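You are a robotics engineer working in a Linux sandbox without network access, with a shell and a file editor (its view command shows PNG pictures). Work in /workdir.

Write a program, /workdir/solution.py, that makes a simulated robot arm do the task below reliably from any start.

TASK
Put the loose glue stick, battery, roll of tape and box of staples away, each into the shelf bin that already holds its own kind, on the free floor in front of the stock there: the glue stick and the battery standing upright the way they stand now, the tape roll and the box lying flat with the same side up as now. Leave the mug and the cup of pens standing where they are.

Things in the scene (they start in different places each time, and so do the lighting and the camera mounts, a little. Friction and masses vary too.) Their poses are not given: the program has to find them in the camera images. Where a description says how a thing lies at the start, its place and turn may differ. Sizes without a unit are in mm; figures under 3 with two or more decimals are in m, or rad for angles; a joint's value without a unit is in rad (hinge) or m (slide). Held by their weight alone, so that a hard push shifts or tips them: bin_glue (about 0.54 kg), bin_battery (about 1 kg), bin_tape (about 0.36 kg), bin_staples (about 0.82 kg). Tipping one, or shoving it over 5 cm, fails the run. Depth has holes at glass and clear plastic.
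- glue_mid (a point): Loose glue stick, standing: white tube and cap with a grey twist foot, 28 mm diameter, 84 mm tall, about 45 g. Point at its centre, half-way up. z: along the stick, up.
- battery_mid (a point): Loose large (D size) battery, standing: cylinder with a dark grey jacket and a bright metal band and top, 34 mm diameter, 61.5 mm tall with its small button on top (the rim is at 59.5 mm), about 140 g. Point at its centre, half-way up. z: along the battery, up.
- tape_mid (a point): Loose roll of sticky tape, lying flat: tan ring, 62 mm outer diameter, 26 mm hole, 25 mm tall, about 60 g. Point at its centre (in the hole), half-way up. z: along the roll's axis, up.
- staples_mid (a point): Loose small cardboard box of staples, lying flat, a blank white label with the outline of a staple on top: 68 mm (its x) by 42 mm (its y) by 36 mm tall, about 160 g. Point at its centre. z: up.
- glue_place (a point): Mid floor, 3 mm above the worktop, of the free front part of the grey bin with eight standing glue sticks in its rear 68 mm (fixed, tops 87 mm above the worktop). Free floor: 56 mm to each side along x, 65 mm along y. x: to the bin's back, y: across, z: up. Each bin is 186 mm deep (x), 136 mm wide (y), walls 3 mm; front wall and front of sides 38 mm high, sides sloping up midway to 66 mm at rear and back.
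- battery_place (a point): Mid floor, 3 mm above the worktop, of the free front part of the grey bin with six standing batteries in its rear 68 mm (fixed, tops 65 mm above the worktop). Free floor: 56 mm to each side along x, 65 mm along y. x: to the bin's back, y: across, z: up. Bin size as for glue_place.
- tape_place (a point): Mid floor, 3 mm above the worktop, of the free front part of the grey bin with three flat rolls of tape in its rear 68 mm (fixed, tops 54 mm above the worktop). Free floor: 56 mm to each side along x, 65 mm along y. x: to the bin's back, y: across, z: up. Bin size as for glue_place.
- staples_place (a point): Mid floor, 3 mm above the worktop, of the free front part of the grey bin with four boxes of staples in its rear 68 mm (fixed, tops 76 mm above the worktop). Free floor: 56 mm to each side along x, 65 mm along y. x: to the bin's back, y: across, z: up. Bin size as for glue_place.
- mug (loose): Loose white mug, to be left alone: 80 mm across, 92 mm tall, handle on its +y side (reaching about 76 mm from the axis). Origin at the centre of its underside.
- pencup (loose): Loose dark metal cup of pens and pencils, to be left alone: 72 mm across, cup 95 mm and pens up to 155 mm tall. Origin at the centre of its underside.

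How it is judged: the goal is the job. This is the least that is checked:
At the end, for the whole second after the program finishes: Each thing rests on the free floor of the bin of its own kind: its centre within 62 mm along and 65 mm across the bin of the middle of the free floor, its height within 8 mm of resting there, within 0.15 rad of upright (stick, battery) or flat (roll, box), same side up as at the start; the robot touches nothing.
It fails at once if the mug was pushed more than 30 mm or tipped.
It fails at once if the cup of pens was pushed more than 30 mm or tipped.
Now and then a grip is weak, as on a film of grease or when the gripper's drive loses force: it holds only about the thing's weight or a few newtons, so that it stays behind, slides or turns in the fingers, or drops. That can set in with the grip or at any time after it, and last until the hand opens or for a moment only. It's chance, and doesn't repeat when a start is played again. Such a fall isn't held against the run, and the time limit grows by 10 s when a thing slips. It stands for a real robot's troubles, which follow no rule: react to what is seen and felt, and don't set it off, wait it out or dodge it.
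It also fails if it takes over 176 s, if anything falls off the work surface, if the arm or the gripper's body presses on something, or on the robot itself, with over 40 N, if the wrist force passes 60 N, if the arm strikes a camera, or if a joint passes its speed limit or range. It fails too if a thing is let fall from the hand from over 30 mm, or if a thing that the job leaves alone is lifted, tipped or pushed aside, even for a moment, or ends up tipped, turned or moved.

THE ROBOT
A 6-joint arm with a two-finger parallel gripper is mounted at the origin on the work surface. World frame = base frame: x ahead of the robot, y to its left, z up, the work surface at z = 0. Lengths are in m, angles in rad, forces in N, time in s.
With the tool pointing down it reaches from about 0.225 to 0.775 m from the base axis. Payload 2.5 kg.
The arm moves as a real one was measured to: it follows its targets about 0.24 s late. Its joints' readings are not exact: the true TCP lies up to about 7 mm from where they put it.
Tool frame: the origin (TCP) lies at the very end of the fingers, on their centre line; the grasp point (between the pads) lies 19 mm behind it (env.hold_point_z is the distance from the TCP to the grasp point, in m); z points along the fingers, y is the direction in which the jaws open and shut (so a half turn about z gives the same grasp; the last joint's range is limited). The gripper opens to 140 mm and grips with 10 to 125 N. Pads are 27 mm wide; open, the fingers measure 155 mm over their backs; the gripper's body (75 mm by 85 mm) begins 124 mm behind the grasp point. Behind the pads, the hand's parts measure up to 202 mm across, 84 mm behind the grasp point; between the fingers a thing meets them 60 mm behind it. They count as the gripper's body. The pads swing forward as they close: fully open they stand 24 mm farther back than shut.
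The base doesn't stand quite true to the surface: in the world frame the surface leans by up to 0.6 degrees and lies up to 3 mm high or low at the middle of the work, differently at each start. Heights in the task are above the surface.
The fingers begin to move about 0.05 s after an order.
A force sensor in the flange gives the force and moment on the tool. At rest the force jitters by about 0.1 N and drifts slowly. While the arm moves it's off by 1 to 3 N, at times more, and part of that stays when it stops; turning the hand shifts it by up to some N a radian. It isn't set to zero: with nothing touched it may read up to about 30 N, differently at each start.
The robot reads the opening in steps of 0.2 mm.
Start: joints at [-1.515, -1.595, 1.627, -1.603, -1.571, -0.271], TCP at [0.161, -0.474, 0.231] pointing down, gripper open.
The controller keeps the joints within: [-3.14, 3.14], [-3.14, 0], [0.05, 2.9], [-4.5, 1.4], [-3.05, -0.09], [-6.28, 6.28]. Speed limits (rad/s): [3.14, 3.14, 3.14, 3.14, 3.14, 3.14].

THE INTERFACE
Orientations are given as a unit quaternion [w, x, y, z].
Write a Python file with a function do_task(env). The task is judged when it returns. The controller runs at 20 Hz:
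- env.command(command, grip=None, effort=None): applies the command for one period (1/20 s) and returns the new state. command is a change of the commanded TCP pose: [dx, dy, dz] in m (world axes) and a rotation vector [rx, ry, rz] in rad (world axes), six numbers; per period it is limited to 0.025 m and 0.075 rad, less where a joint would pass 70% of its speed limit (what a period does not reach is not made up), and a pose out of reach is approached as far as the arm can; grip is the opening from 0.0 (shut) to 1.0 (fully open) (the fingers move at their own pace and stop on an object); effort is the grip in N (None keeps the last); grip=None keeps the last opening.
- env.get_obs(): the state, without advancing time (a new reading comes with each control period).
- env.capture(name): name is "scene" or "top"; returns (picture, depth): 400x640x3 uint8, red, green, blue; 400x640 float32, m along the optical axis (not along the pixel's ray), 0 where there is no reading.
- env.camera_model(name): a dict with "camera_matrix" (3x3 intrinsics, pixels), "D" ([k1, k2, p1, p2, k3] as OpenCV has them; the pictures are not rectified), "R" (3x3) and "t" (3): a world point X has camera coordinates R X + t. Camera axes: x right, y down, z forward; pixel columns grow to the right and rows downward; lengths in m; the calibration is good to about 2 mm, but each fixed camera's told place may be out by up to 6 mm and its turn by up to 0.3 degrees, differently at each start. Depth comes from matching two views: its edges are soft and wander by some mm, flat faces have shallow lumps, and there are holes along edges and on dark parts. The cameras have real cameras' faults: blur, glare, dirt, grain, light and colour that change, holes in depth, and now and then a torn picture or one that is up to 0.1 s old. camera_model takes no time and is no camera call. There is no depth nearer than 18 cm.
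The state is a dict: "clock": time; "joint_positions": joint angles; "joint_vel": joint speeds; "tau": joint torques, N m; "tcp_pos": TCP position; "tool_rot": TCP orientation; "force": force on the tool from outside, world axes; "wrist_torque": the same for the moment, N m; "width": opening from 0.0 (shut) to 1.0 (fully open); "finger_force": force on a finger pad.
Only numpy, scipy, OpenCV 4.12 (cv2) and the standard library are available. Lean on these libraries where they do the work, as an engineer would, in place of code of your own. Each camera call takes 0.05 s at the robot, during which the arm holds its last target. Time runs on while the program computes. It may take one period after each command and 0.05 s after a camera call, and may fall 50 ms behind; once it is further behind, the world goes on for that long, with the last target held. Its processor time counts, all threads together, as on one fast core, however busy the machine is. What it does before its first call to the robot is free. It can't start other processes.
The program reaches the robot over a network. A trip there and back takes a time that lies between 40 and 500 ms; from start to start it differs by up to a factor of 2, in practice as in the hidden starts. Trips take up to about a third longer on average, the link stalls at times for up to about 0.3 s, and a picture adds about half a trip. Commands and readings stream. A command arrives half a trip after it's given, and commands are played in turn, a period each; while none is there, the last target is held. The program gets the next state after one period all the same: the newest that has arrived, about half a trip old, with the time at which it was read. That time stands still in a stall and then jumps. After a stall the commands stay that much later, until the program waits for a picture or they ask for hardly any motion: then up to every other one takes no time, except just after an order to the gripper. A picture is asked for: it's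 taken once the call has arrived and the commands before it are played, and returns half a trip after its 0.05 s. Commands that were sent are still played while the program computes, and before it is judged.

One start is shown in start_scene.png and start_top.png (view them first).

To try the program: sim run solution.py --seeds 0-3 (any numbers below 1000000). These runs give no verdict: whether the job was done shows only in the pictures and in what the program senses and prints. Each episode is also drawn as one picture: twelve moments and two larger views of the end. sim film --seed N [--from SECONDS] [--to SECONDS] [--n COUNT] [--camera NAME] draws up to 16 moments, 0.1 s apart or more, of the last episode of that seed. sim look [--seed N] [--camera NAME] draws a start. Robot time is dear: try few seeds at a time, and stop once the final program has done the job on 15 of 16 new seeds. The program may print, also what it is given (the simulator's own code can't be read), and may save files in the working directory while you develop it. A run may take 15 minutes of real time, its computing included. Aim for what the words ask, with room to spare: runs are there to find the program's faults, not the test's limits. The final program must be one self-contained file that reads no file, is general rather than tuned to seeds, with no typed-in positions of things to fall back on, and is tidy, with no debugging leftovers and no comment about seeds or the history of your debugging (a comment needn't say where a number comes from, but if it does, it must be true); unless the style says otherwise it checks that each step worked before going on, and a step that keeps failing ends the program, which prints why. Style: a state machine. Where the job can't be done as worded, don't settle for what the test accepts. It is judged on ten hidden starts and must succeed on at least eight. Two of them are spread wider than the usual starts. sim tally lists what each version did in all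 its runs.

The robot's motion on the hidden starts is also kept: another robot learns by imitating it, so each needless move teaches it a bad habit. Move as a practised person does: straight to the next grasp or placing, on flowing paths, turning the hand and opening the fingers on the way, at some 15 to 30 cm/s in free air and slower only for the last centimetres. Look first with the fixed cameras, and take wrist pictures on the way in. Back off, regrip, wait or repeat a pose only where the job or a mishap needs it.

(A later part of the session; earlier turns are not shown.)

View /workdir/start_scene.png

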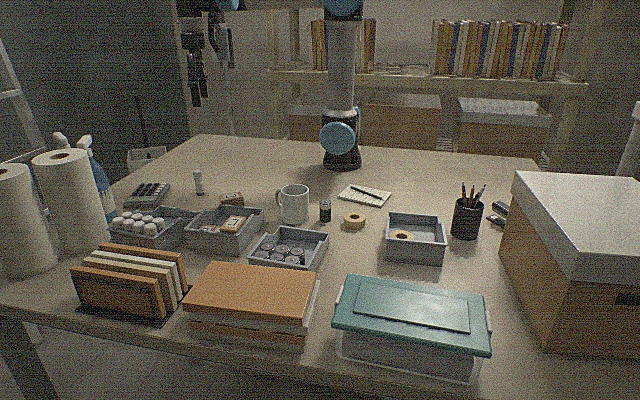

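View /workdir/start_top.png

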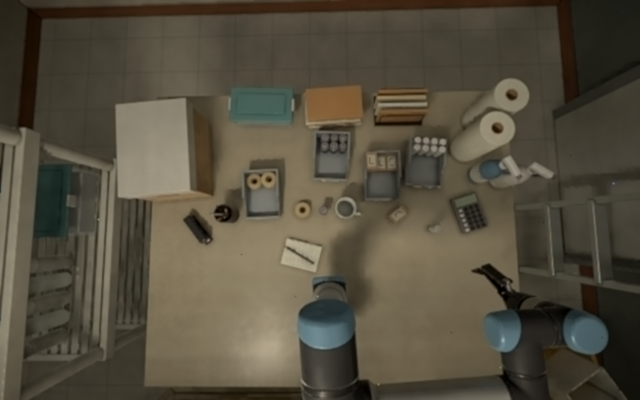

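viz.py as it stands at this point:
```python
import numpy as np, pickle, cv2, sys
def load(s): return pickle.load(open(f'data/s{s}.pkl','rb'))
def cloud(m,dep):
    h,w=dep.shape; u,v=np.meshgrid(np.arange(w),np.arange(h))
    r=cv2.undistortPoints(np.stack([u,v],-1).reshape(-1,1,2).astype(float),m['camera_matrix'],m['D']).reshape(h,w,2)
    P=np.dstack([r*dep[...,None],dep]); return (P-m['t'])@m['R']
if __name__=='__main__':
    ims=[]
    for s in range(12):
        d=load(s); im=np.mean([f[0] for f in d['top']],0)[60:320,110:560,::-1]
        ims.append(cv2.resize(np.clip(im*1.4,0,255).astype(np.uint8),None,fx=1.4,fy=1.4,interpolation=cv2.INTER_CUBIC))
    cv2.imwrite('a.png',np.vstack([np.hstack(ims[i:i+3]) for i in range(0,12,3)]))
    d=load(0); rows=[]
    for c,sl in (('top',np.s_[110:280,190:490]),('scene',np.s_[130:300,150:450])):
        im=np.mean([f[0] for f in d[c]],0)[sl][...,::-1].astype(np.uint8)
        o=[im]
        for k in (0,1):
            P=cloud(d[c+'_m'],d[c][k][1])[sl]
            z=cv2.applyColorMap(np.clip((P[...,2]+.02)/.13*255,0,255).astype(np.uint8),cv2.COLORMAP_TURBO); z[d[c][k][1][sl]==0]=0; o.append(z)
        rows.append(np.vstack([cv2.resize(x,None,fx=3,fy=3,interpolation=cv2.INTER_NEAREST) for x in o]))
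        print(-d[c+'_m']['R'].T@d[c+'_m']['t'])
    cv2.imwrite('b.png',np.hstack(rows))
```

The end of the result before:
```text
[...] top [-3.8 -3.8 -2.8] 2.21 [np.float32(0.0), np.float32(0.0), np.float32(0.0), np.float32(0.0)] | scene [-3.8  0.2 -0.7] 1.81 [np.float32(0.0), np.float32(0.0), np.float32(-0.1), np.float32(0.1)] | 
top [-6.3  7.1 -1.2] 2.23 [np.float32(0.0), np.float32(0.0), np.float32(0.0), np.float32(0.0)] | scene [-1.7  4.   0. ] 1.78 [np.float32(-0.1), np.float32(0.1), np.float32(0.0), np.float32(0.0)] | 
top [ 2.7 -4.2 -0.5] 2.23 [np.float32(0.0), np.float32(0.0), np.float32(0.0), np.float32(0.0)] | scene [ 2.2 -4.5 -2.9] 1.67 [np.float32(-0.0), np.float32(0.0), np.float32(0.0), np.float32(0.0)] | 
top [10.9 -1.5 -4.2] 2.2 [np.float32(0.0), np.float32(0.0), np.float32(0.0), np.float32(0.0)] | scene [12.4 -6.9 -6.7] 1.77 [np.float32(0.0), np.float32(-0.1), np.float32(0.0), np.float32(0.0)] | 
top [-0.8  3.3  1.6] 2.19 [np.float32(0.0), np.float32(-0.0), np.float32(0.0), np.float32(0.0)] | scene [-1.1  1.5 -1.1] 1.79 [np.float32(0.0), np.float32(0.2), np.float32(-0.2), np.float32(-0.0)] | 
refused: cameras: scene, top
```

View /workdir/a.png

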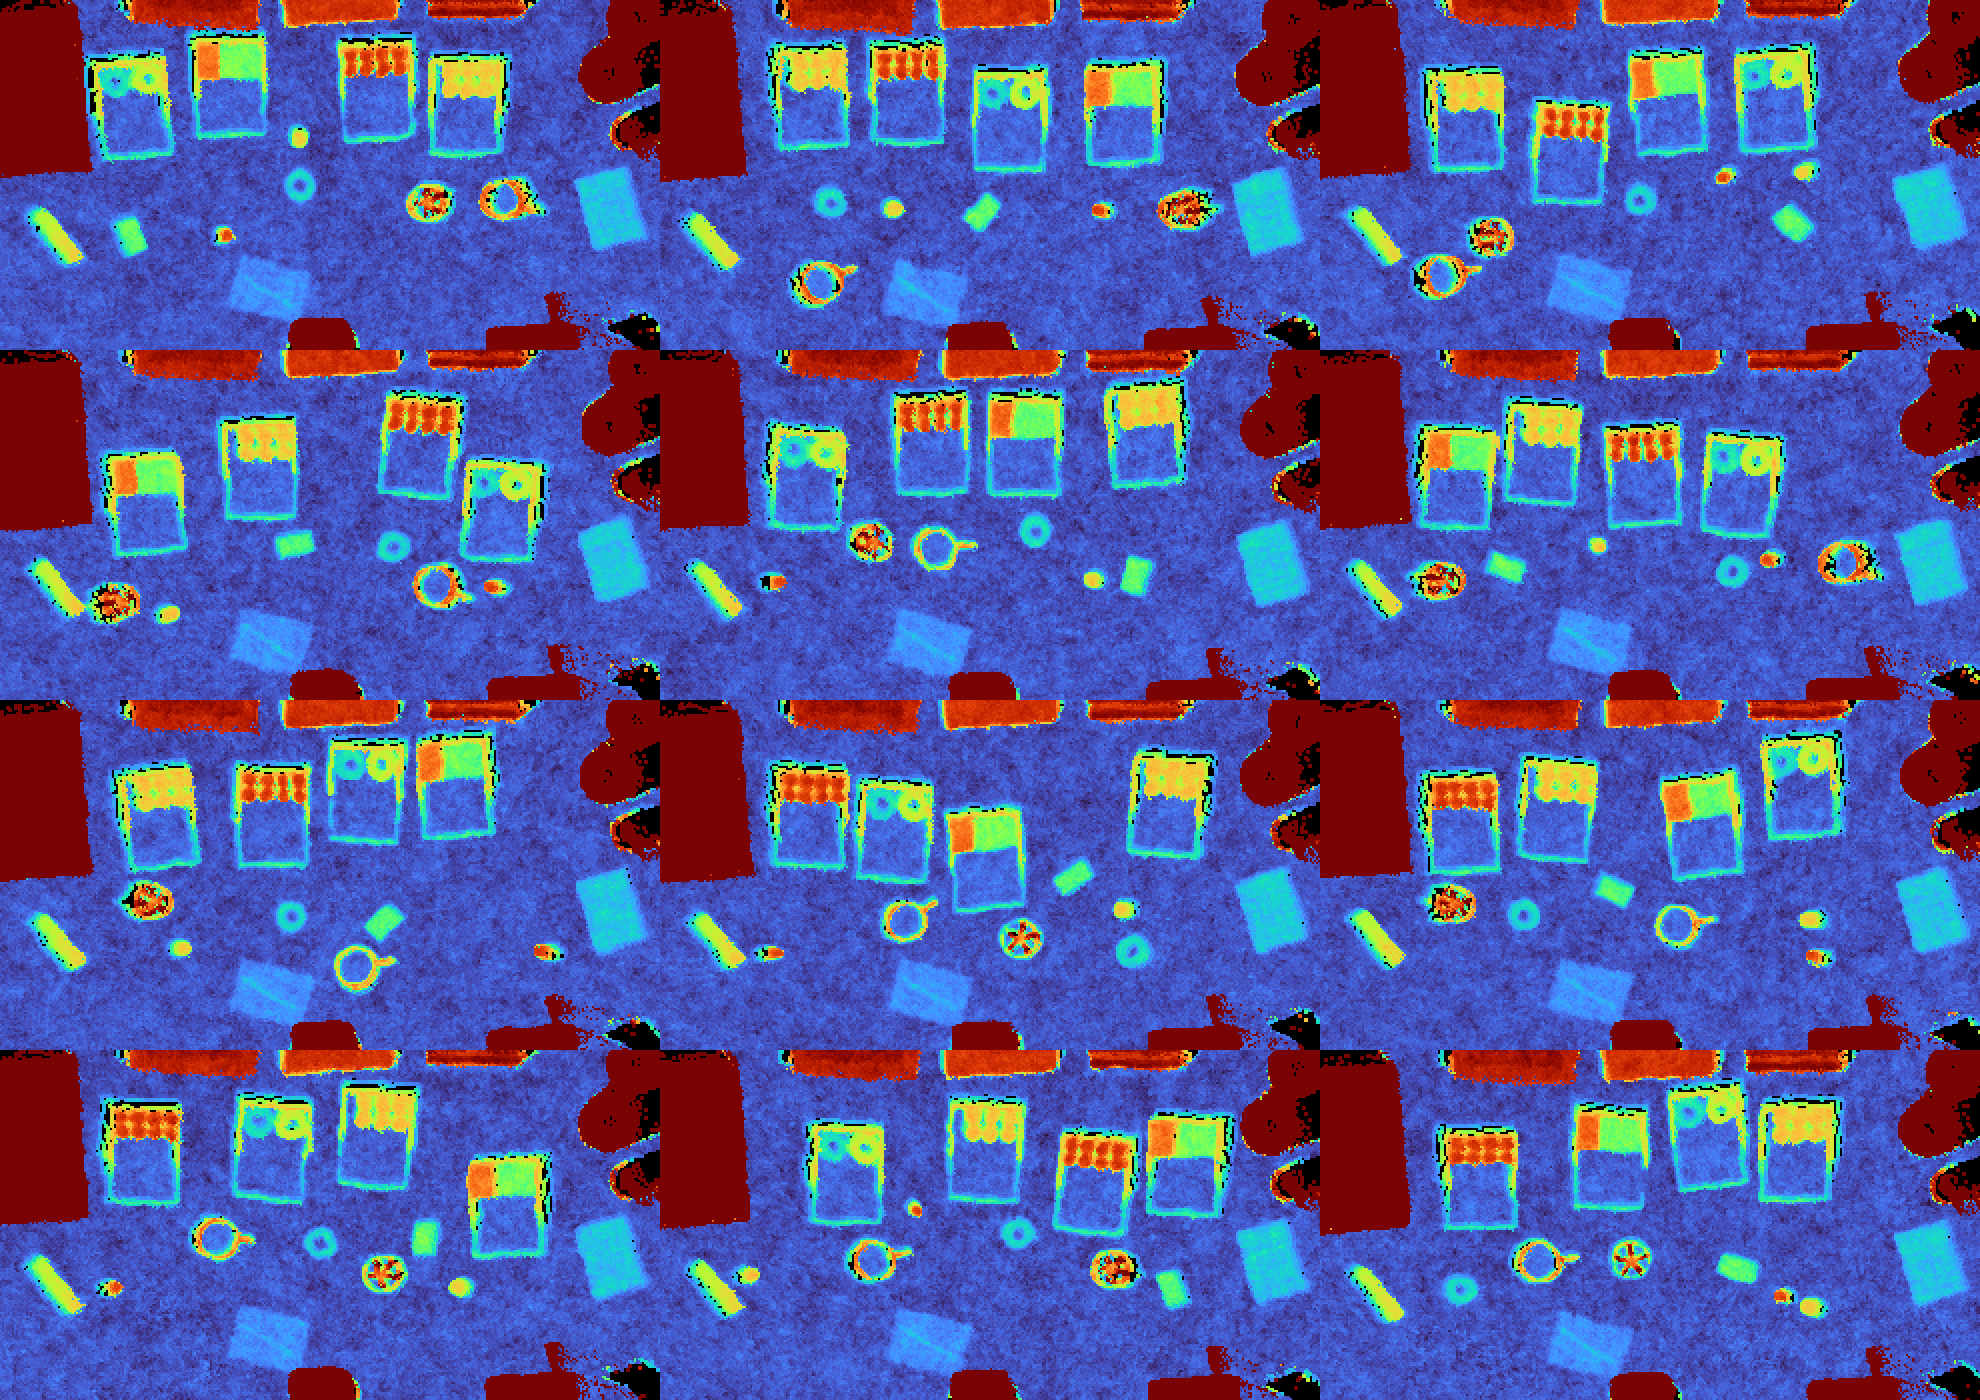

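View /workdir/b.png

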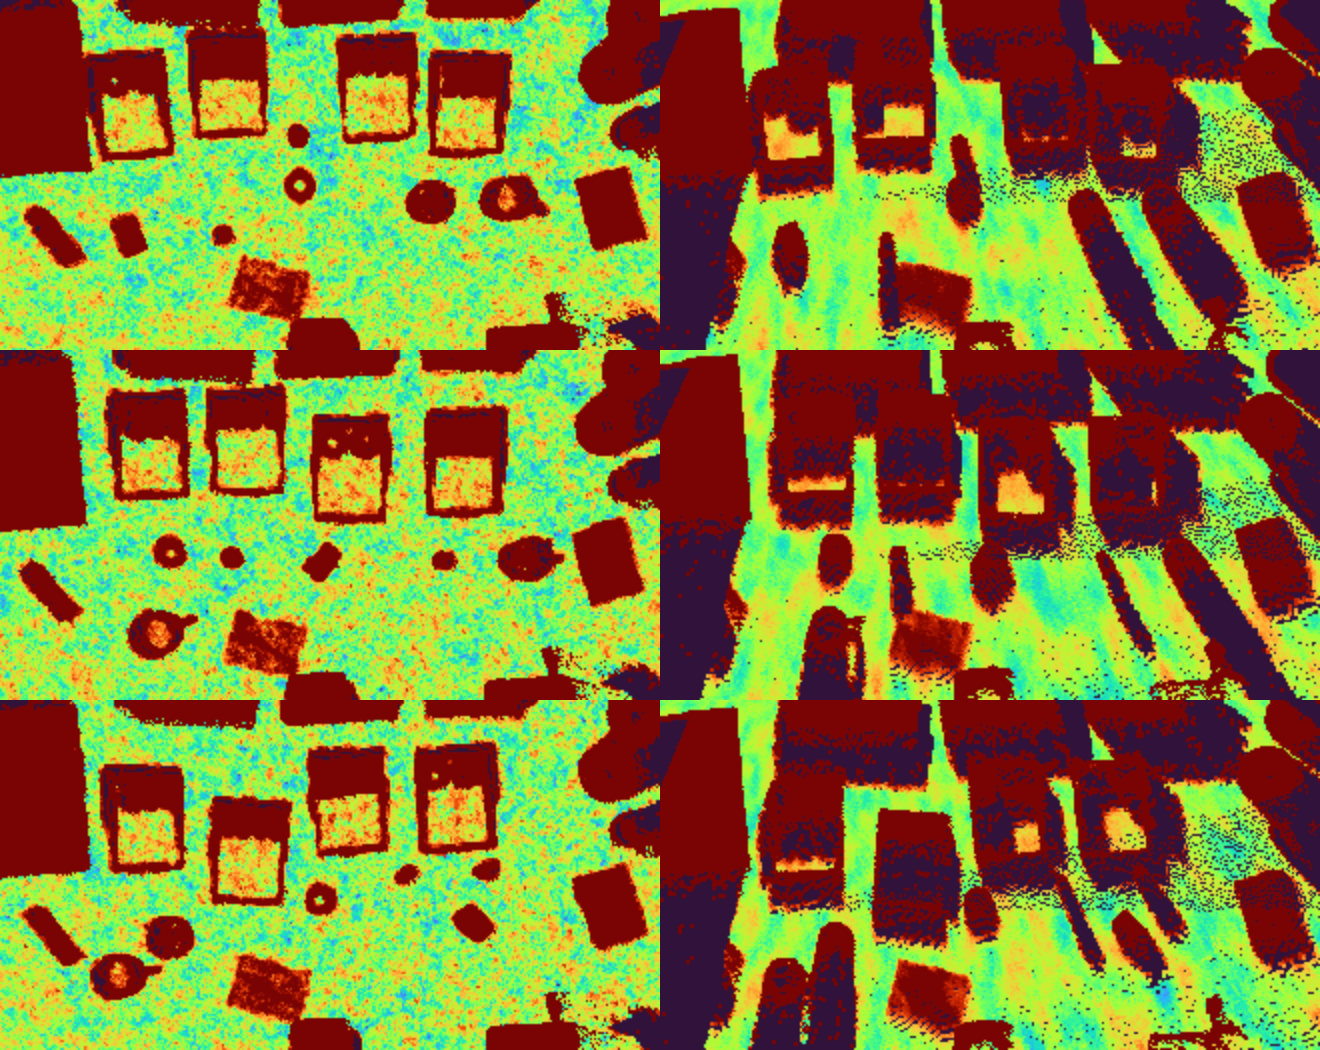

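```bash
cd /workdir; cat > exp.py <<'E'
import numpy as np, pickle
from scipy.spatial.transform import Rotation as Ro
def do_task(env):
    o=env.get_obs(); p=o['tcp_pos'].copy(); R=Ro.from_quat(o['tool_rot'],scalar_first=True); log=[]; shots=[]
    def cmd(c,g=None,e=None):
        o=env.command(c,g,e); log.append((p.copy(),g,o)); return o
    def go(q,yaw,T):
        nonlocal p,R
        Rt=Ro.from_euler('z',yaw)*Ro.from_euler('x',np.pi); rv=(Rt*R.inv()).as_rotvec(); d=np.array(q)-p
        s=np.linspace(0,1,int(T*20)+1); s=3*s**2-2*s**3
        for ds in np.diff(s):
            p=p+d*ds; cmd(np.r_[d*ds,rv*ds])
        R=Rt
    def wait(n,g=None,e=None):
        for i in range(n): cmd(np.zeros(6),g,e)
    def shot(): shots.append((env.get_obs(),env.capture('scene'),env.capture('top')))
    shot()
    go([.4,-.2,.33],-.3,2); go([.72,.1,.28],0.22,2.5); wait(15)
    for g in (1,.65,.4,.2,0):
        wait(20,g,20); shot()
    go([.72,.1,.28],.22-np.pi/2,2); wait(20,.4); shot()
    for q,y in (([.45,.25,.19],-1.57),([.45,0,.19],-.8),([.45,-.3,.19],0)):
        go(q,y,2); wait(15); shot()
    pickle.dump(dict(log=log,shots=shots,top_m=env.camera_model('top'),scene_m=env.camera_model('scene')),open('data/exp.pkl','wb'))
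E
sim run exp.py --seeds 0; cat > v3.py <<'E'
from viz import *
from scipy.spatial.transform import Rotation as Ro
np.set_printoptions(precision=4,suppress=True,linewidth=200)
d=pickle.load(open('data/exp.pkl','rb'))
for i,(p,g,o) in enumerate(d['log'][:210]):
    if i>70 and (i<145 or i>183): print(i,round(o['clock'],3),p,o['tcp_pos'],g,round(o['width']*140,1),round(o['finger_force'],1),o['force'].round(1))
rows=[[],[],[]]
for o,sc,tp in d['shots'][1:7]:
    rows[0].append(cv2.resize(sc[0][0:190,240:400,::-1],None,fx=2,fy=2))
    P=cloud(d['scene_m'],sc[1])[sc[1]>0]; L=Ro.from_quat(o['tool_rot'],scalar_first=True).inv().apply(P-o['tcp_pos'])
    L=L[(abs(L[:,:2])<.105).all(1)&(L[:,2]>-.22)&(L[:,2]<.03)]
    for r,a in ((1,1),(2,0)):
        im=np.zeros((380,320,3),np.uint8)
        for k in range(-100,101,20): im[:,int(160+k*1.5)]=60 if k else 120
        for k in range(-220,21,20): im[int(330+k*1.5)]=60 if k else 120
        for q in L: cv2.circle(im,(int(160+q[a]*1500),int(330+q[2]*1500)),1,(0,255,255),-1)
        rows[r].append(im)
cv2.imwrite('a.png',np.vstack([np.hstack(r) for r in rows]))
rows=[[],[],[],[]]
for o,sc,tp in [d['shots'][0]]+d['shots'][7:]:
    rows[0].append(cv2.resize(sc[0][...,::-1],(480,300))); rows[3].append(cv2.resize(tp[0][...,::-1],(480,300)))
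    for r,a in ((1,1),(2,0)):
        im=np.zeros((380,480,3),np.uint8)
        for k in range(-100,101,20): im[:,int(160+k*1.5)]=60 if k else 120
        for k in range(-220,21,20): im[int(330+k*1.5)]=60 if k else 120
        for c,f,col in (('scene',sc,(0,255,255)),('top',tp,(255,0,255))):
            P=cloud(d[c+'_m'],f[1])[f[1]>0]; L=Ro.from_quat(o['tool_rot'],scalar_first=True).inv().apply(P-o['tcp_pos'])
            L=L[(abs(L[:,:2])<.105).all(1)&(L[:,2]>-.22)&(L[:,2]<.03)]
            for q in L: cv2.circle(im,(int(160+q[a]*1500),int(330+q[2]*1500)),1,col,-1)
        rows[r].append(im)
cv2.imwrite('b.png',np.vstack([np.hstack(r) for r in rows]))
E
python3 v3.py; ls pics
```

View /workdir/a.png

View /workdir/b.png

```text
seed 0: ran (28.84 s)
  peaks (forces smoothed over 0.04 s; joint_speed as a share of its limit): {'wrist_N': 0.86, 'joint_speed': 0.36}
seed 0 drawn, picture: /workdir/pics/film_15_0.png
1 run
71 4.15 [0.6254 0.0114 0.2948] [ 0.5519 -0.0596  0.307 ] None 139.9 0.0 [ -2.1  10.1 -27.5]
72 4.2 [0.6342 0.0195 0.2934] [ 0.5614 -0.0507  0.3055] None 139.9 0.0 [ -1.5  10.1 -25.8]
73 4.242 [0.6427 0.0275 0.2921] [ 0.5693 -0.0433  0.3044] None 139.9 0.0 [ -2.2  10.3 -26. ]
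74 4.292 [0.6509 0.0352 0.2908] [ 0.5788 -0.0345  0.3029] None 139.9 0.0 [ -3.2  11.2 -26.7]
75 4.342 [0.6588 0.0426 0.2896] [ 0.5882 -0.0256  0.3015] None 139.9 0.0 [ -3.4  10.2 -27.9]
76 4.392 [0.6664 0.0497 0.2884] [ 0.5975 -0.0169  0.3   ] None 139.9 0.0 [ -3.9  12.  -27.2]
77 4.425 [0.6736 0.0565 0.2873] [ 0.6036 -0.0111  0.2991] None 139.9 0.0 [ -4.1  10.7 -27.2]
78 4.475 [0.6804 0.0628 0.2862] [ 0.6127 -0.0025  0.2977] None 139.9 0.0 [ -2.3  11.9 -28.2]
79 4.542 [0.6867 0.0688 0.2852] [0.6246 0.0086 0.2958] None 139.9 0.0 [ -2.   11.8 -27.8]
80 4.592 [0.6926 0.0743 0.2843] [0.6332 0.0168 0.2945] None 139.9 0.0 [ -2.3  10.3 -28.1]
81 4.642 [0.698  0.0794 0.2834] [0.6416 0.0247 0.2932] None 139.9 0.0 [ -1.7  10.3 -27.3]
82 4.692 [0.7029 0.084  0.2827] [0.6498 0.0324 0.2919] None 139.9 0.0 [ -3.9   8.6 -26.4]
83 4.75 [0.7073 0.0881 0.282 ] [0.6589 0.041  0.2904] None 139.9 0.0 [ -3.7   8.6 -26.1]
84 4.8 [0.711  0.0916 0.2814] [0.6663 0.0481 0.2892] None 139.9 0.0 [ -3.6   9.3 -27.7]
85 4.833 [0.7142 0.0945 0.2809] [0.671  0.0526 0.2885] None 139.9 0.0 [ -3.    9.6 -27.6]
86 4.9 [0.7167 0.0969 0.2805] [0.6799 0.0611 0.287 ] None 139.9 0.0 [ -2.5   8.9 -26.5]
87 4.942 [0.7185 0.0986 0.2802] [0.6851 0.0661 0.2862] None 139.9 0.0 [ -2.3   9.8 -26. ]
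88 4.983 [0.7196 0.0996 0.2801] [0.69   0.0707 0.2853] None 139.9 0.0 [ -2.    9.4 -26.2]
89 5.042 [0.72 0.1  0.28] [0.6962 0.0767 0.2843] None 139.9 0.0 [ -3.4   8.8 -27.5]
90 5.1 [0.72 0.1  0.28] [0.7017 0.082  0.2833] None 139.9 0.0 [ -4.4   9.7 -28.1]
91 5.125 [0.72 0.1  0.28] [0.7039 0.0841 0.2829] None 139.9 0.0 [ -4.9   9.2 -27.8]
92 5.192 [0.72 0.1  0.28] [0.7089 0.089  0.282 ] None 139.9 0.0 [ -3.7   7.9 -27.2]
93 5.225 [0.72 0.1  0.28] [0.7109 0.091  0.2816] None 139.9 0.0 [ -2.3   8.5 -26.9]
94 5.292 [0.72 0.1  0.28] [0.7143 0.0943 0.281 ] None 139.9 0.0 [ -2.9   8.8 -27.3]
95 5.342 [0.72 0.1  0.28] [0.716  0.096  0.2807] None 139.9 0.0 [ -3.4   9.3 -26.8]
96 5.392 [0.72 0.1  0.28] [0.7173 0.0973 0.2804] None 139.9 0.0 [ -3.7   9.6 -27.2]
97 5.433 [0.72 0.1  0.28] [0.7181 0.0981 0.2803] None 139.9 0.0 [ -3.5   9.  -27.1]
98 5.5 [0.72 0.1  0.28] [0.7189 0.0989 0.2802] None 139.9 0.0 [ -3.9   8.7 -27.1]
99 5.55 [0.72 0.1  0.28] [0.7193 0.0993 0.2801] None 139.9 0.0 [ -3.5   8.9 -26.5]
100 5.583 [0.72 0.1  0.28] [0.7194 0.0994 0.2801] None 139.9 0.0 [ -3.7   8.9 -26.8]
101 5.642 [0.72 0.1  0.28] [0.7197 0.0996 0.28  ] None 139.9 0.0 [ -3.8   8.9 -27.1]
102 5.692 [0.72 0.1  0.28] [0.7198 0.0998 0.28  ] None 139.9 0.0 [ -3.7   8.8 -26.9]
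103 5.733 [0.72 0.1  0.28] [0.7198 0.0998 0.28  ] None 139.9 0.0 [ -3.4   8.7 -26.6]
104 5.8 [0.72 0.1  0.28] [0.7199 0.0999 0.28  ] None 139.9 0.0 [ -3.6   8.9 -27.1]
105 5.842 [0.72 0.1  0.28] [0.7199 0.0999 0.28  ] 1 139.9 0.0 [ -3.4   8.7 -27. ]
106 5.892 [0.72 0.1  0.28] [0.72 0.1  0.28] 1 139.9 0.0 [ -3.8   8.8 -26.9]
107 5.942 [0.72 0.1  0.28] [0.72 0.1  0.28] 1 139.9 0.0 [ -3.6   8.9 -27.1]
108 5.983 [0.72 0.1  0.28] [0.72 0.1  0.28] 1 139.9 0.0 [ -3.8   8.8 -26.9]
109 6.042 [0.72 0.1  0.28] [0.72 0.1  0.28] 1 139.9 0.0 [ -3.5   8.8 -27. ]
110 6.083 [0.72 0.1  0.28] [0.72 0.1  0.28] 1 139.9 0.0 [ -3.5   9.  -27.1]
111 6.15 [0.72 0.1  0.28] [0.72 0.1  0.28] 1 139.9 0.0 [ -3.4   8.8 -27.1]
112 6.2 [0.72 0.1  0.28] [0.72 0.1  0.28] 1 139.9 0.0 [ -3.6   8.9 -26.9]
113 6.217 [0.72 0.1  0.28] [0.72 0.1  0.28] 1 139.9 0.0 [ -3.7   8.8 -27. ]
114 6.292 [0.72 0.1  0.28] [0.72 0.1  0.28] 1 139.9 0.0 [ -3.7   8.7 -27.1]
115 6.342 [0.72 0.1  0.28] [0.72 0.1  0.28] 1 139.9 0.0 [ -3.5   8.8 -27.2]
116 6.392 [0.72 0.1  0.28] [0.72 0.1  0.28] 1 139.9 0.0 [ -3.6   8.7 -27. ]
117 6.442 [0.72 0.1  0.28] [0.72 0.1  0.28] 1 139.9 0.0 [ -3.7   9.  -27.1]
118 6.483 [0.72 0.1  0.28] [0.72 0.1  0.28] 1 139.9 0.0 [ -3.6   8.9 -27. ]
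119 6.525 [0.72 0.1  0.28] [0.72 0.1  0.28] 1 139.9 0.0 [ -3.7   8.9 -27.2]
120 6.6 [0.72 0.1  0.28] [0.72 0.1  0.28] 1 139.9 0.0 [ -3.5   8.8 -27. ]
121 6.642 [0.72 0.1  0.28] [0.72 0.1  0.28] 1 139.9 0.0 [ -3.5   8.8 -26.9]
122 6.692 [0.72 0.1  0.28] [0.72 0.1  0.28] 1 139.9 0.0 [ -3.6   8.9 -27. ]
123 6.742 [0.72 0.1  0.28] [0.72 0.1  0.28] 1 139.9 0.0 [ -3.6   9.  -27. ]
124 6.8 [0.72 0.1  0.28] [0.72 0.1  0.28] 1 139.9 0.0 [ -3.6   9.  -26.8]
125 7.408 [0.72 0.1  0.28] [0.72 0.1  0.28] 0.65 139.9 0.0 [ -3.8   8.8 -26.9]
126 7.467 [0.72 0.1  0.28] [0.72 0.1  0.28] 0.65 139.9 0.0 [ -3.6   8.7 -27. ]
127 7.525 [0.72 0.1  0.28] [0.72 0.1  0.28] 0.65 139.9 0.0 [ -3.6   8.9 -27.1]
128 7.567 [0.72 0.1  0.28] [0.72 0.1  0.28] 0.65 139.9 0.0 [ -3.6   8.8 -26.9]
129 7.6 [0.72 0.1  0.28] [0.72 0.1  0.28] 0.65 134.2 0.0 [ -3.5   8.8 -27.3]
130 7.667 [0.72 0.1  0.28] [0.72 0.1  0.28] 0.65 117.7 0.0 [ -3.4   9.  -27.7]
131 7.717 [0.72 0.1  0.28] [0.72 0.1  0.28] 0.65 105.1 0.0 [ -3.3   9.  -27.3]
132 7.767 [0.72 0.1  0.28] [0.72 0.1  0.28] 0.65 93.2 0.0 [ -3.5   8.9 -27.3]
133 7.817 [0.72 0.1  0.28] [0.72 0.1  0.28] 0.65 91.1 0.0 [ -3.5   9.1 -27.1]
134 7.875 [0.72 0.1  0.28] [0.72 0.1  0.28] 0.65 90.9 0.0 [ -3.5   9.1 -27.3]
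135 7.925 [0.72 0.1  0.28] [0.72 0.1  0.28] 0.65 90.9 0.0 [ -3.5   9.  -27. ]
136 7.975 [0.72 0.1  0.28] [0.72 0.1  0.28] 0.65 90.9 0.0 [ -3.6   8.9 -27.1]
137 8.017 [0.72 0.1  0.28] [0.72 0.1  0.28] 0.65 90.9 0.0 [ -3.5   8.8 -26.9]
138 8.058 [0.72 0.1  0.28] [0.72 0.1  0.28] 0.65 90.9 0.0 [ -3.4   8.9 -27.2]
139 8.1 [0.72 0.1  0.28] [0.72 0.1  0.28] 0.65 90.9 0.0 [ -3.3   9.2 -26.9]
140 8.175 [0.72 0.1  0.28] [0.72 0.1  0.28] 0.65 90.9 0.0 [ -3.4   9.  -27. ]
141 8.217 [0.72 0.1  0.28] [0.72 0.1  0.28] 0.65 90.9 0.0 [ -3.6   8.9 -26.9]
142 8.258 [0.72 0.1  0.28] [0.72 0.1  0.28] 0.65 90.9 0.0 [ -3.2   9.  -27. ]
143 8.325 [0.72 0.1  0.28] [0.72 0.1  0.28] 0.65 90.9 0.0 [ -3.5   8.7 -27.1]
144 8.375 [0.72 0.1  0.28] [0.72 0.1  0.28] 0.65 90.9 0.0 [ -3.4   9.  -27.4]
184 11.575 [0.72 0.1  0.28] [0.72 0.1  0.28] 0.2 27.9 0.0 [ -3.6   8.9 -26.9]
185 12.208 [0.72 0.1  0.28] [0.72 0.1  0.28] 0 27.9 0.0 [ -3.7   8.9 -26.8]
186 12.267 [0.72 0.1  0.28] [0.72 0.1  0.28] 0 27.9 0.0 [ -3.6   8.6 -27. ]
187 12.3 [0.72 0.1  0.28] [0.72 0.1  0.28] 0 27.9 0.0 [ -3.6   9.  -27.1]
188 12.367 [0.72 0.1  0.28] [0.72 0.1  0.28] 0 27.9 0.0 [ -3.3   8.9 -27. ]
189 12.392 [0.72 0.1  0.28] [0.72 0.1  0.28] 0 24.0 0.0 [ -3.3   9.  -27. ]
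190 12.458 [0.72 0.1  0.28] [0.72 0.1  0.28] 0 7.8 0.0 [ -3.6   9.  -27.1]
191 12.5 [0.72 0.1  0.28] [0.72 0.1  0.28] 0 0.7 0.0 [ -3.3   8.9 -26.8]
192 12.558 [0.72 0.1  0.28] [0.72 0.1  0.28] 0 0.0 0.0 [ -3.5   8.9 -27. ]
193 12.608 [0.72 0.1  0.28] [0.72 0.1  0.28] 0 0.0 0.0 [ -3.5   8.8 -27. ]
194 12.633 [0.72 0.1  0.28] [0.72 0.1  0.28] 0 0.0 0.0 [ -3.5   9.  -26.7]
195 12.708 [0.72 0.1  0.28] [0.72 0.1  0.28] 0 0.0 0.0 [ -3.4   9.  -27. ]
196 12.758 [0.72 0.1  0.28] [0.72 0.1  0.28] 0 0.0 0.0 [ -3.4   8.9 -26.9]
197 12.8 [0.72 0.1  0.28] [0.72 0.1  0.28] 0 0.0 0.0 [ -3.5   9.1 -26.9]
198 12.842 [0.72 0.1  0.28] [0.72 0.1  0.28] 0 0.0 0.0 [ -3.4   8.9 -26.9]
199 12.9 [0.72 0.1  0.28] [0.72 0.1  0.28] 0 0.0 0.0 [ -3.4   9.1 -26.9]
200 12.967 [0.72 0.1  0.28] [0.72 0.1  0.28] 0 0.0 0.0 [ -3.5   8.8 -26.9]
201 13.008 [0.72 0.1  0.28] [0.72 0.1  0.28] 0 0.0 0.0 [ -3.3   8.8 -26.9]
202 13.058 [0.72 0.1  0.28] [0.72 0.1  0.28] 0 0.0 0.0 [ -3.4   8.9 -27.2]
203 13.117 [0.72 0.1  0.28] [0.72 0.1  0.28] 0 0.0 0.0 [ -3.4   8.9 -27.1]
204 13.167 [0.72 0.1  0.28] [0.72 0.1  0.28] 0 0.0 0.0 [ -3.5   9.1 -26.9]
205 13.767 [0.72 0.1  0.28] [0.72 0.1  0.28] None 0.0 0.0 [ -3.5   9.1 -26.9]
206 13.833 [0.72 0.1  0.28] [0.72 0.1  0.28] None 0.0 0.0 [ -3.7   8.9 -27. ]
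207 13.875 [0.72 0.1  0.28] [0.72 0.1  0.28] None 0.0 0.0 [ -3.5   9.  -26.9]
208 13.925 [0.72 0.1  0.28] [0.72 0.1  0.28] None 0.0 0.0 [ -3.4   8.8 -26.8]
209 13.983 [0.72 0.1  0.28] [0.72 0.1  0.28] None 0.0 0.0 [ -3.4   8.9 -26.9]
film_15_0.png
```

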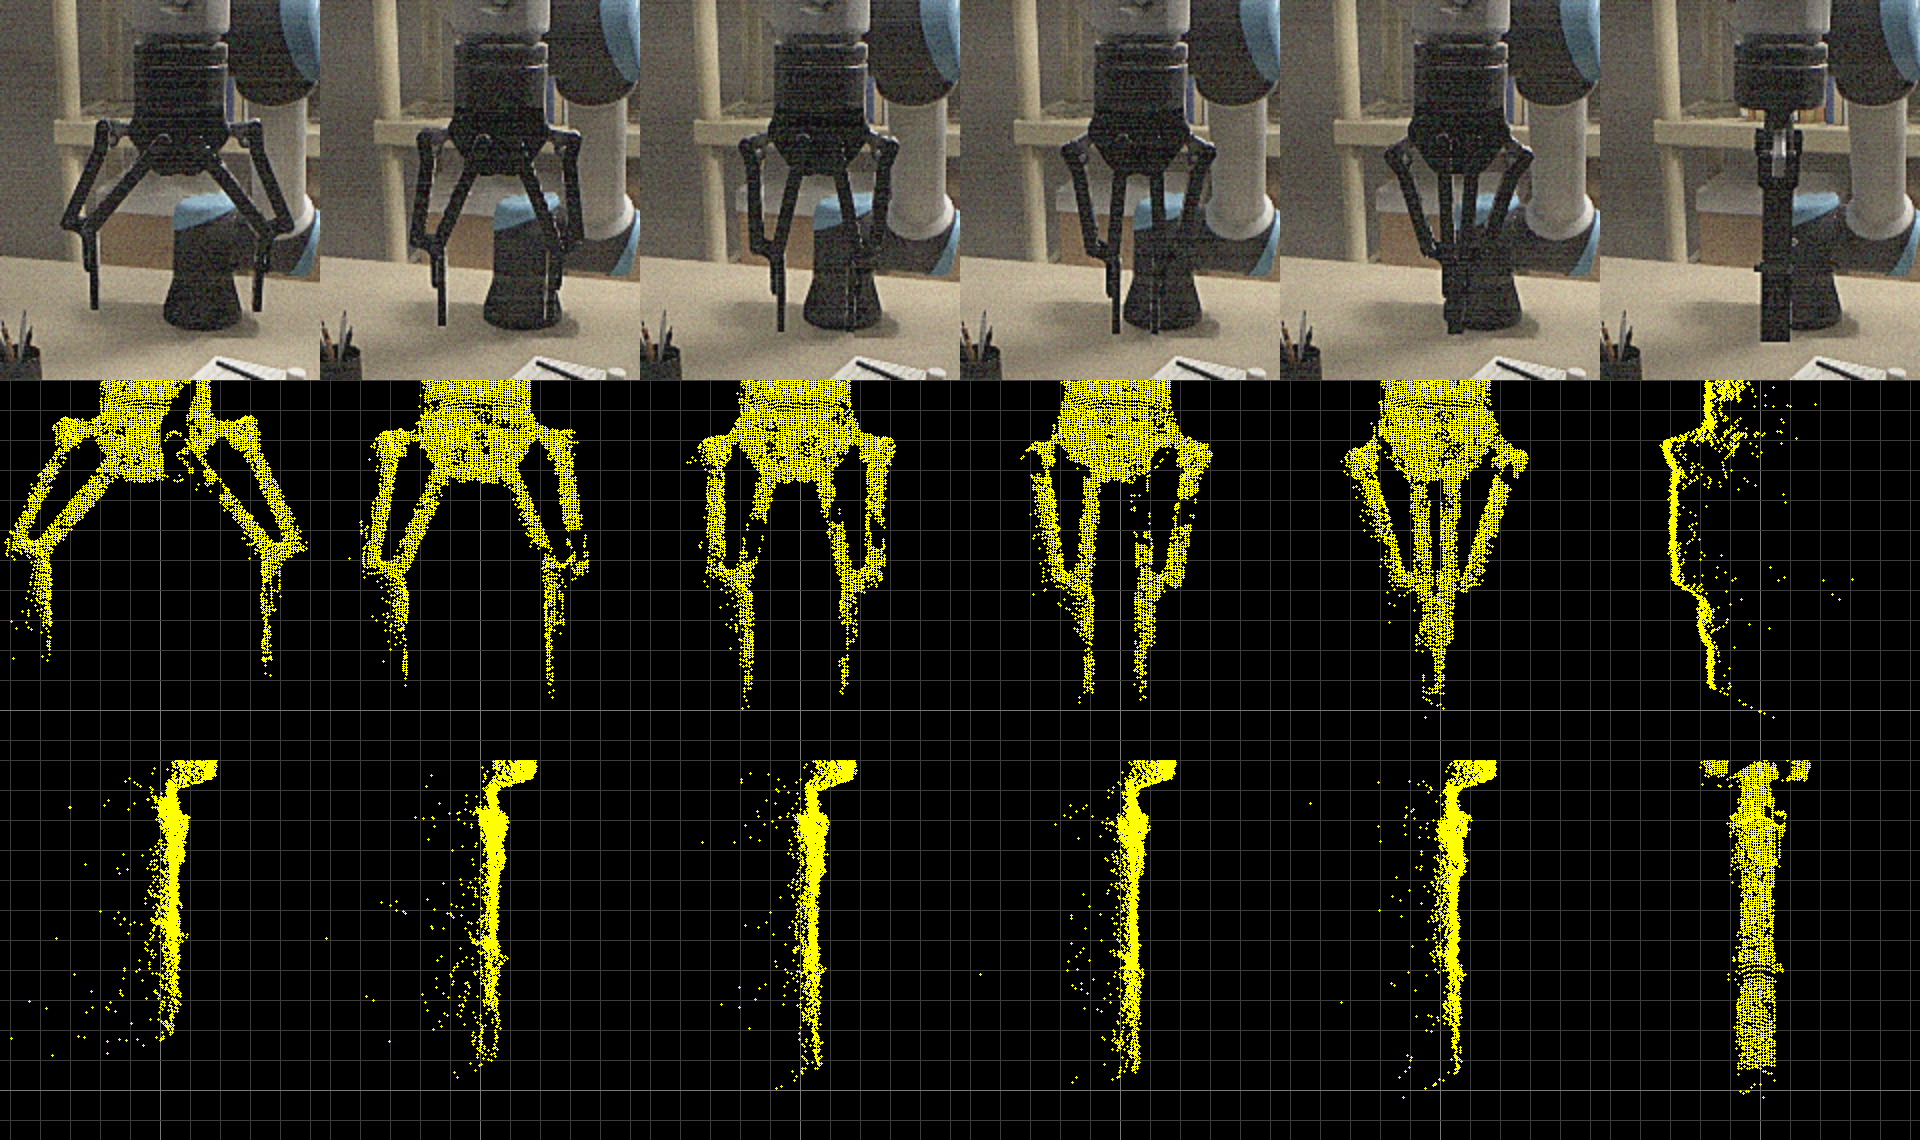

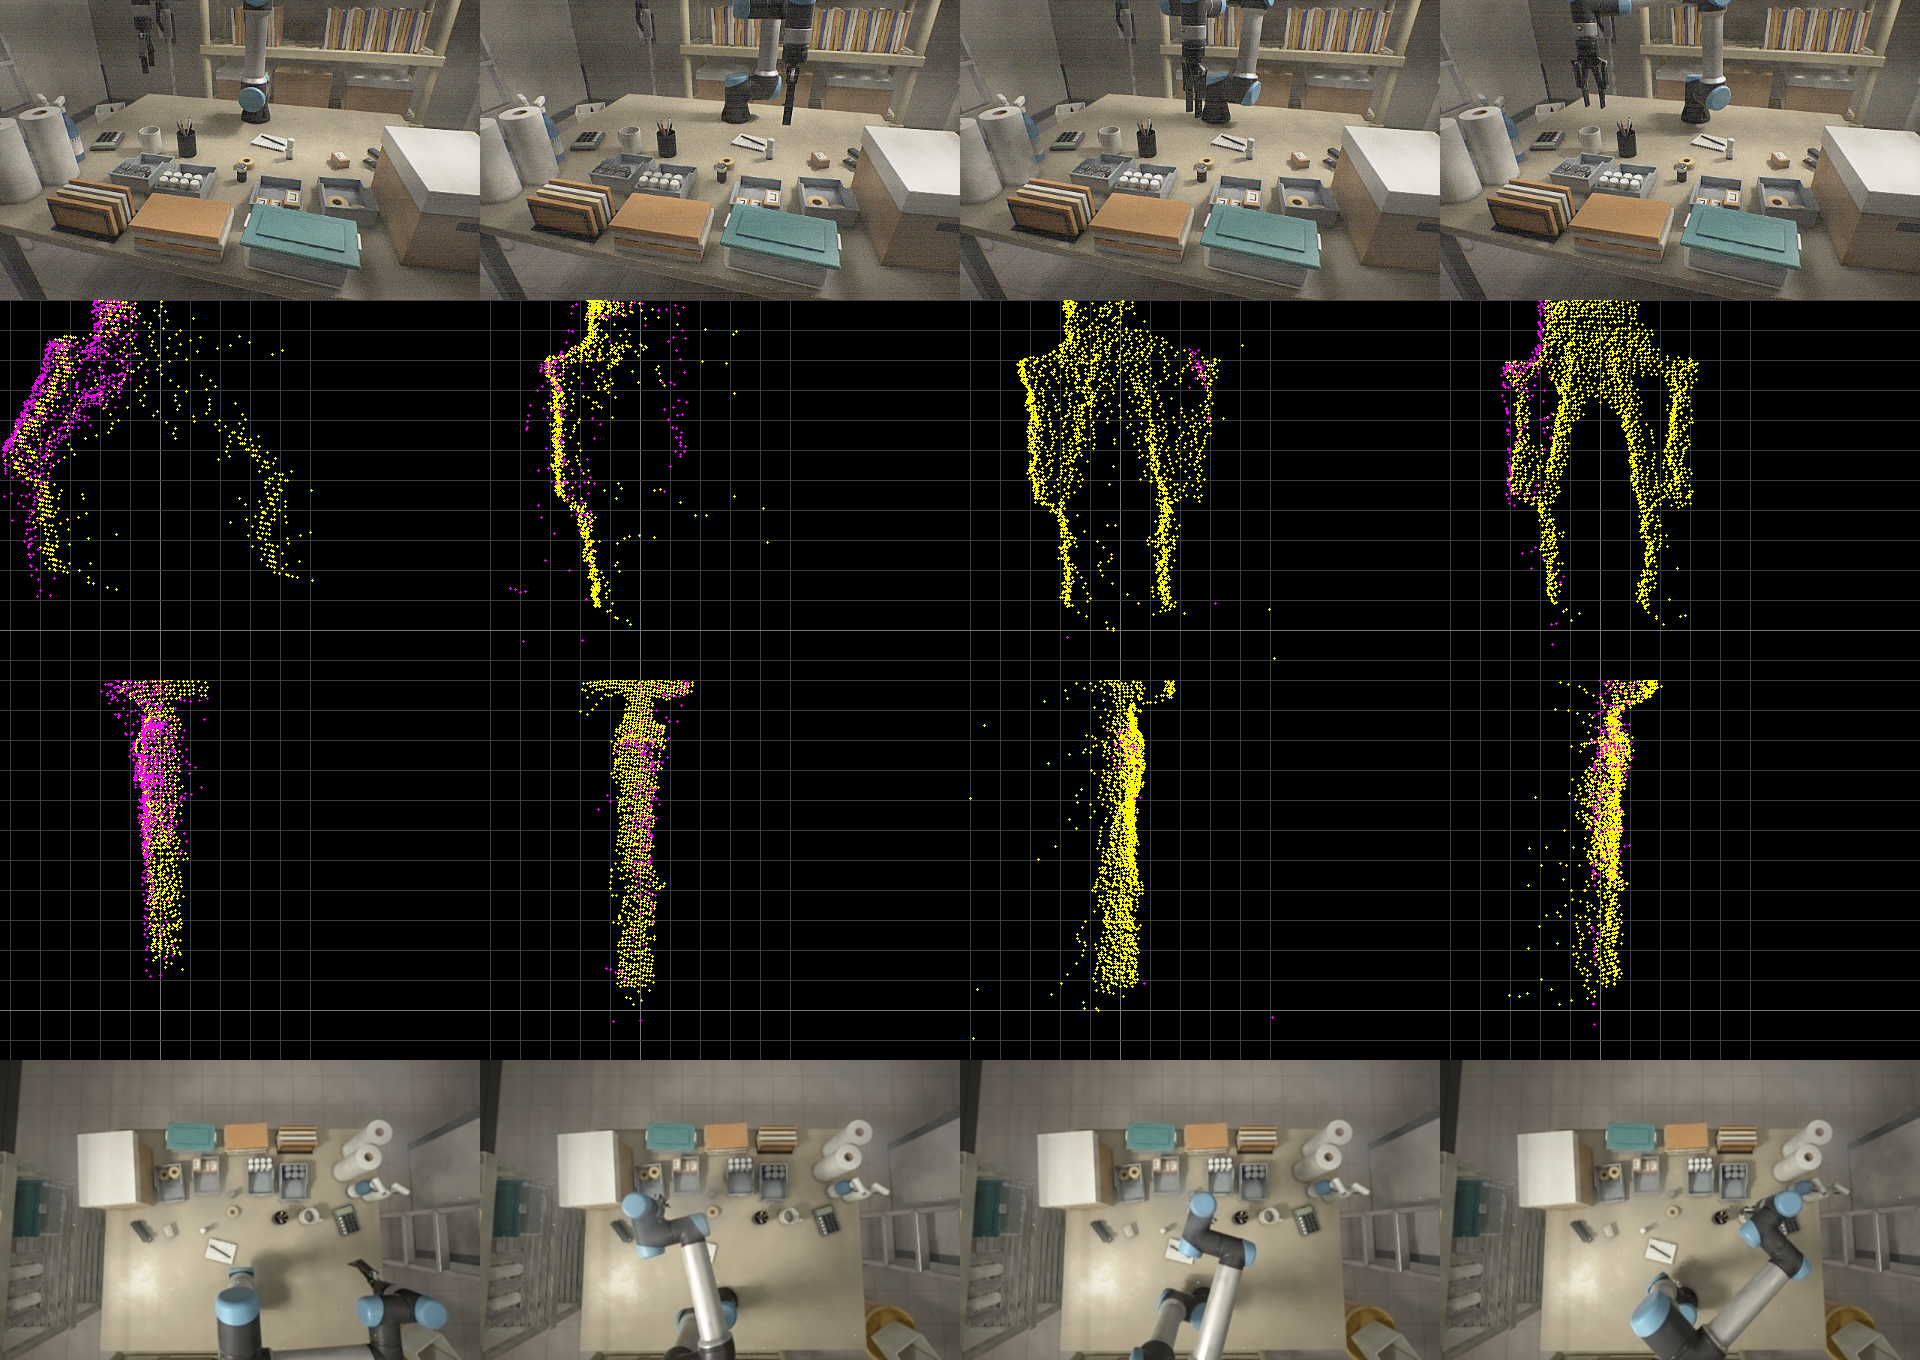

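```bash
cd /workdir; cat > v4.py <<'E'
from viz import *
from scipy.spatial.transform import Rotation as Ro
np.set_printoptions(precision=4,suppress=True,linewidth=200)
d=pickle.load(open('data/exp.pkl','rb')); m=d['scene_m']; ims=[]
for i in (1,3,5):
    o,sc,tp=d['shots'][i]
    y,z=np.meshgrid((np.arange(660)-330)/3000,(np.arange(900)-840)/3000)
    X=Ro.from_quat(o['tool_rot'],scalar_first=True).apply(np.c_[np.full(y.size,.0135),y.ravel(),z.ravel()])+o['tcp_pos']
    uv=cv2.projectPoints(X,cv2.Rodrigues(m['R'])[0],m['t'],m['camera_matrix'],m['D'])[0].reshape(900,660,2).astype('f4')
    im=cv2.remap(cv2.GaussianBlur(sc[0][...,::-1],(0,0),.6),uv,None,cv2.INTER_CUBIC); im=(255*(im/255)**.6).astype('u1')
    for k in range(-100,101,20): im[:,330+k*3]=(0,160,0) if k else (0,0,255)
    for k in range(-260,1,20): im[840+k*3]=(0,160,0) if k%100 else (0,0,255)
    ims.append(im)
cv2.imwrite('a.png',np.hstack(ims))
def fk(q):
    T=np.diag([-1.,-1,1,1])
    for t,dd,a,al in zip(q,[.1625,0,0,.1333,.0997,.0996],[0,-.425,-.3922,0,0,0],[np.pi/2,0,0,np.pi/2,-np.pi/2,0]):
        c,s,ca,sa=np.cos(t),np.sin(t),np.cos(al),np.sin(al)
        T=T@np.array([[c,-s*ca,s*sa,a*c],[s,c*ca,-c*sa,a*s],[0,sa,ca,dd],[0,0,0,1]])
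    return T
for o,_,_ in d['shots'][::3]:
    T=fk(o['joint_positions']); print(o['joint_positions'],T[:3,:3].T@(o['tcp_pos']-T[:3,3]),(Ro.from_matrix(T[:3,:3]).inv()*Ro.from_quat(o['tool_rot'],scalar_first=True)).as_rotvec())
E
python3 v4.py
```

View /workdir/a.png

```text
[-1.5153 -1.5945  1.6272 -1.6035 -1.5708 -0.2713] [-0.0006 -0.0003  0.2438] [ 0.      0.     -1.5708]
[-0.0474 -0.977   0.6962 -1.29   -1.5708 -0.2674] [-0.0006 -0.0003  0.2438] [ 0.      0.     -1.5708]
[-0.0474 -0.9769  0.6961 -1.29   -1.5708  1.3033] [-0.0003  0.0006  0.2438] [ 0.     -0.     -1.5708]
[-0.8373 -1.4882  1.623  -1.7056 -1.5708 -0.8347] [-0.0004 -0.0006  0.2437] [-0.      0.     -1.5708]
```

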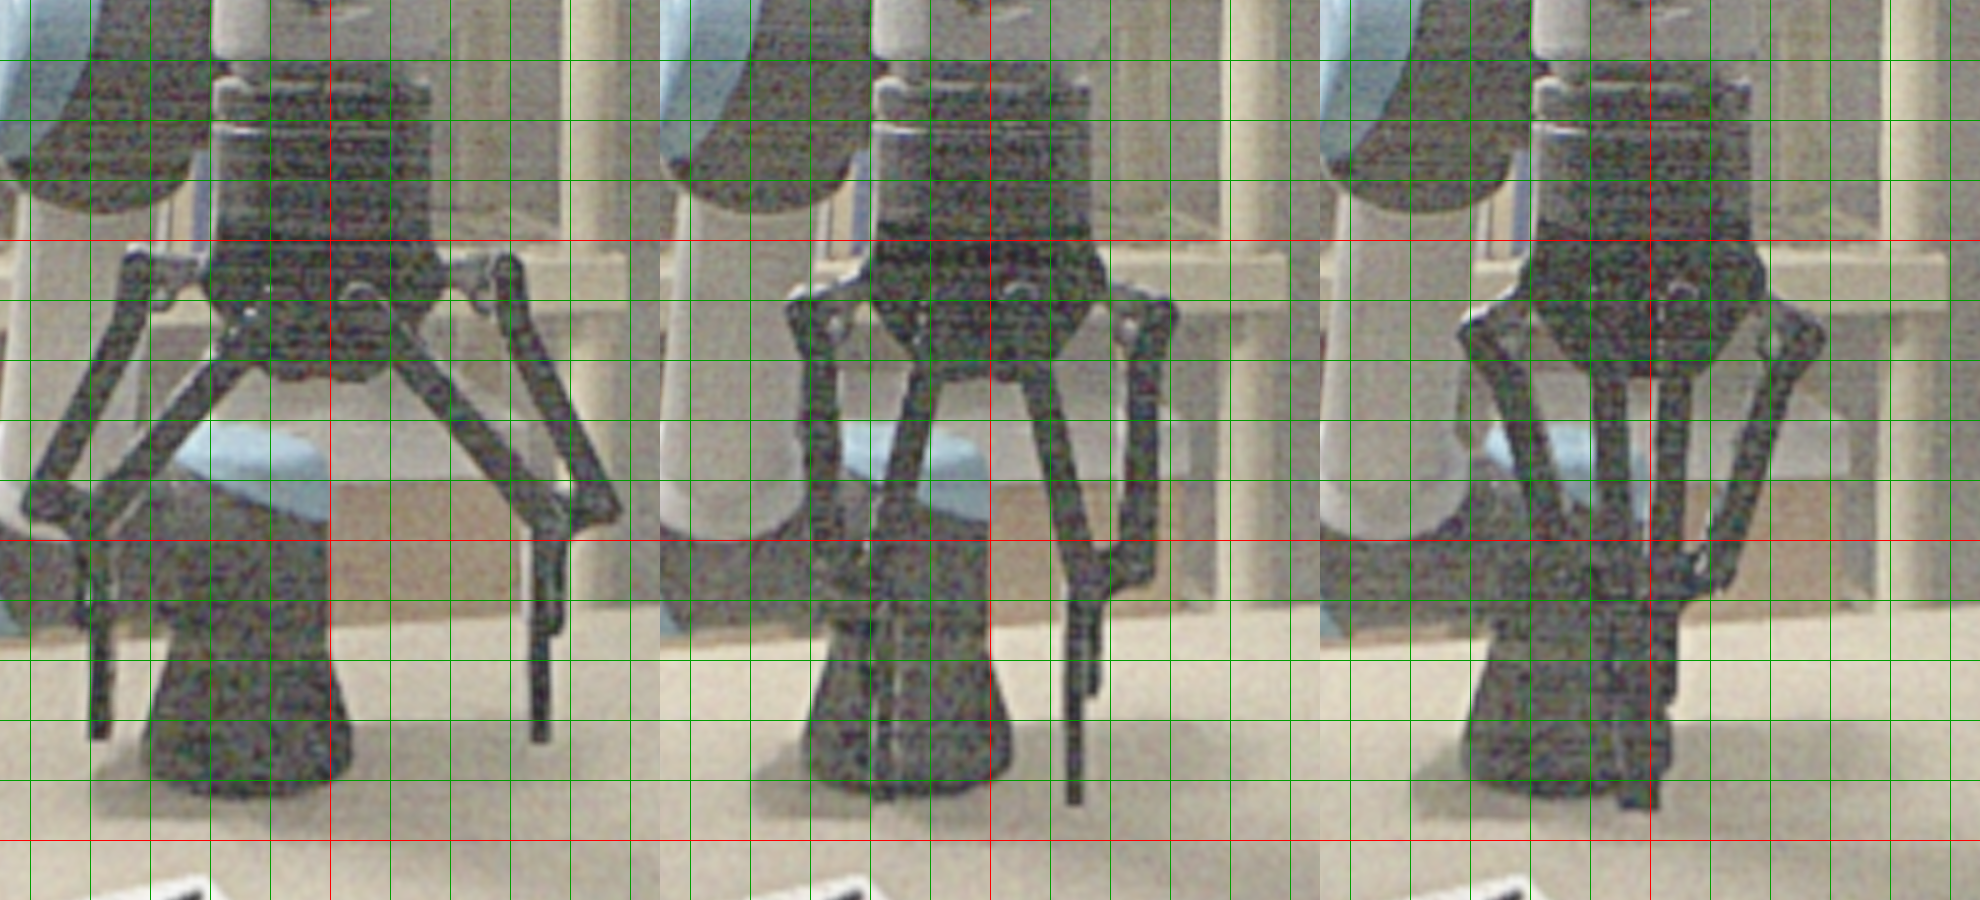

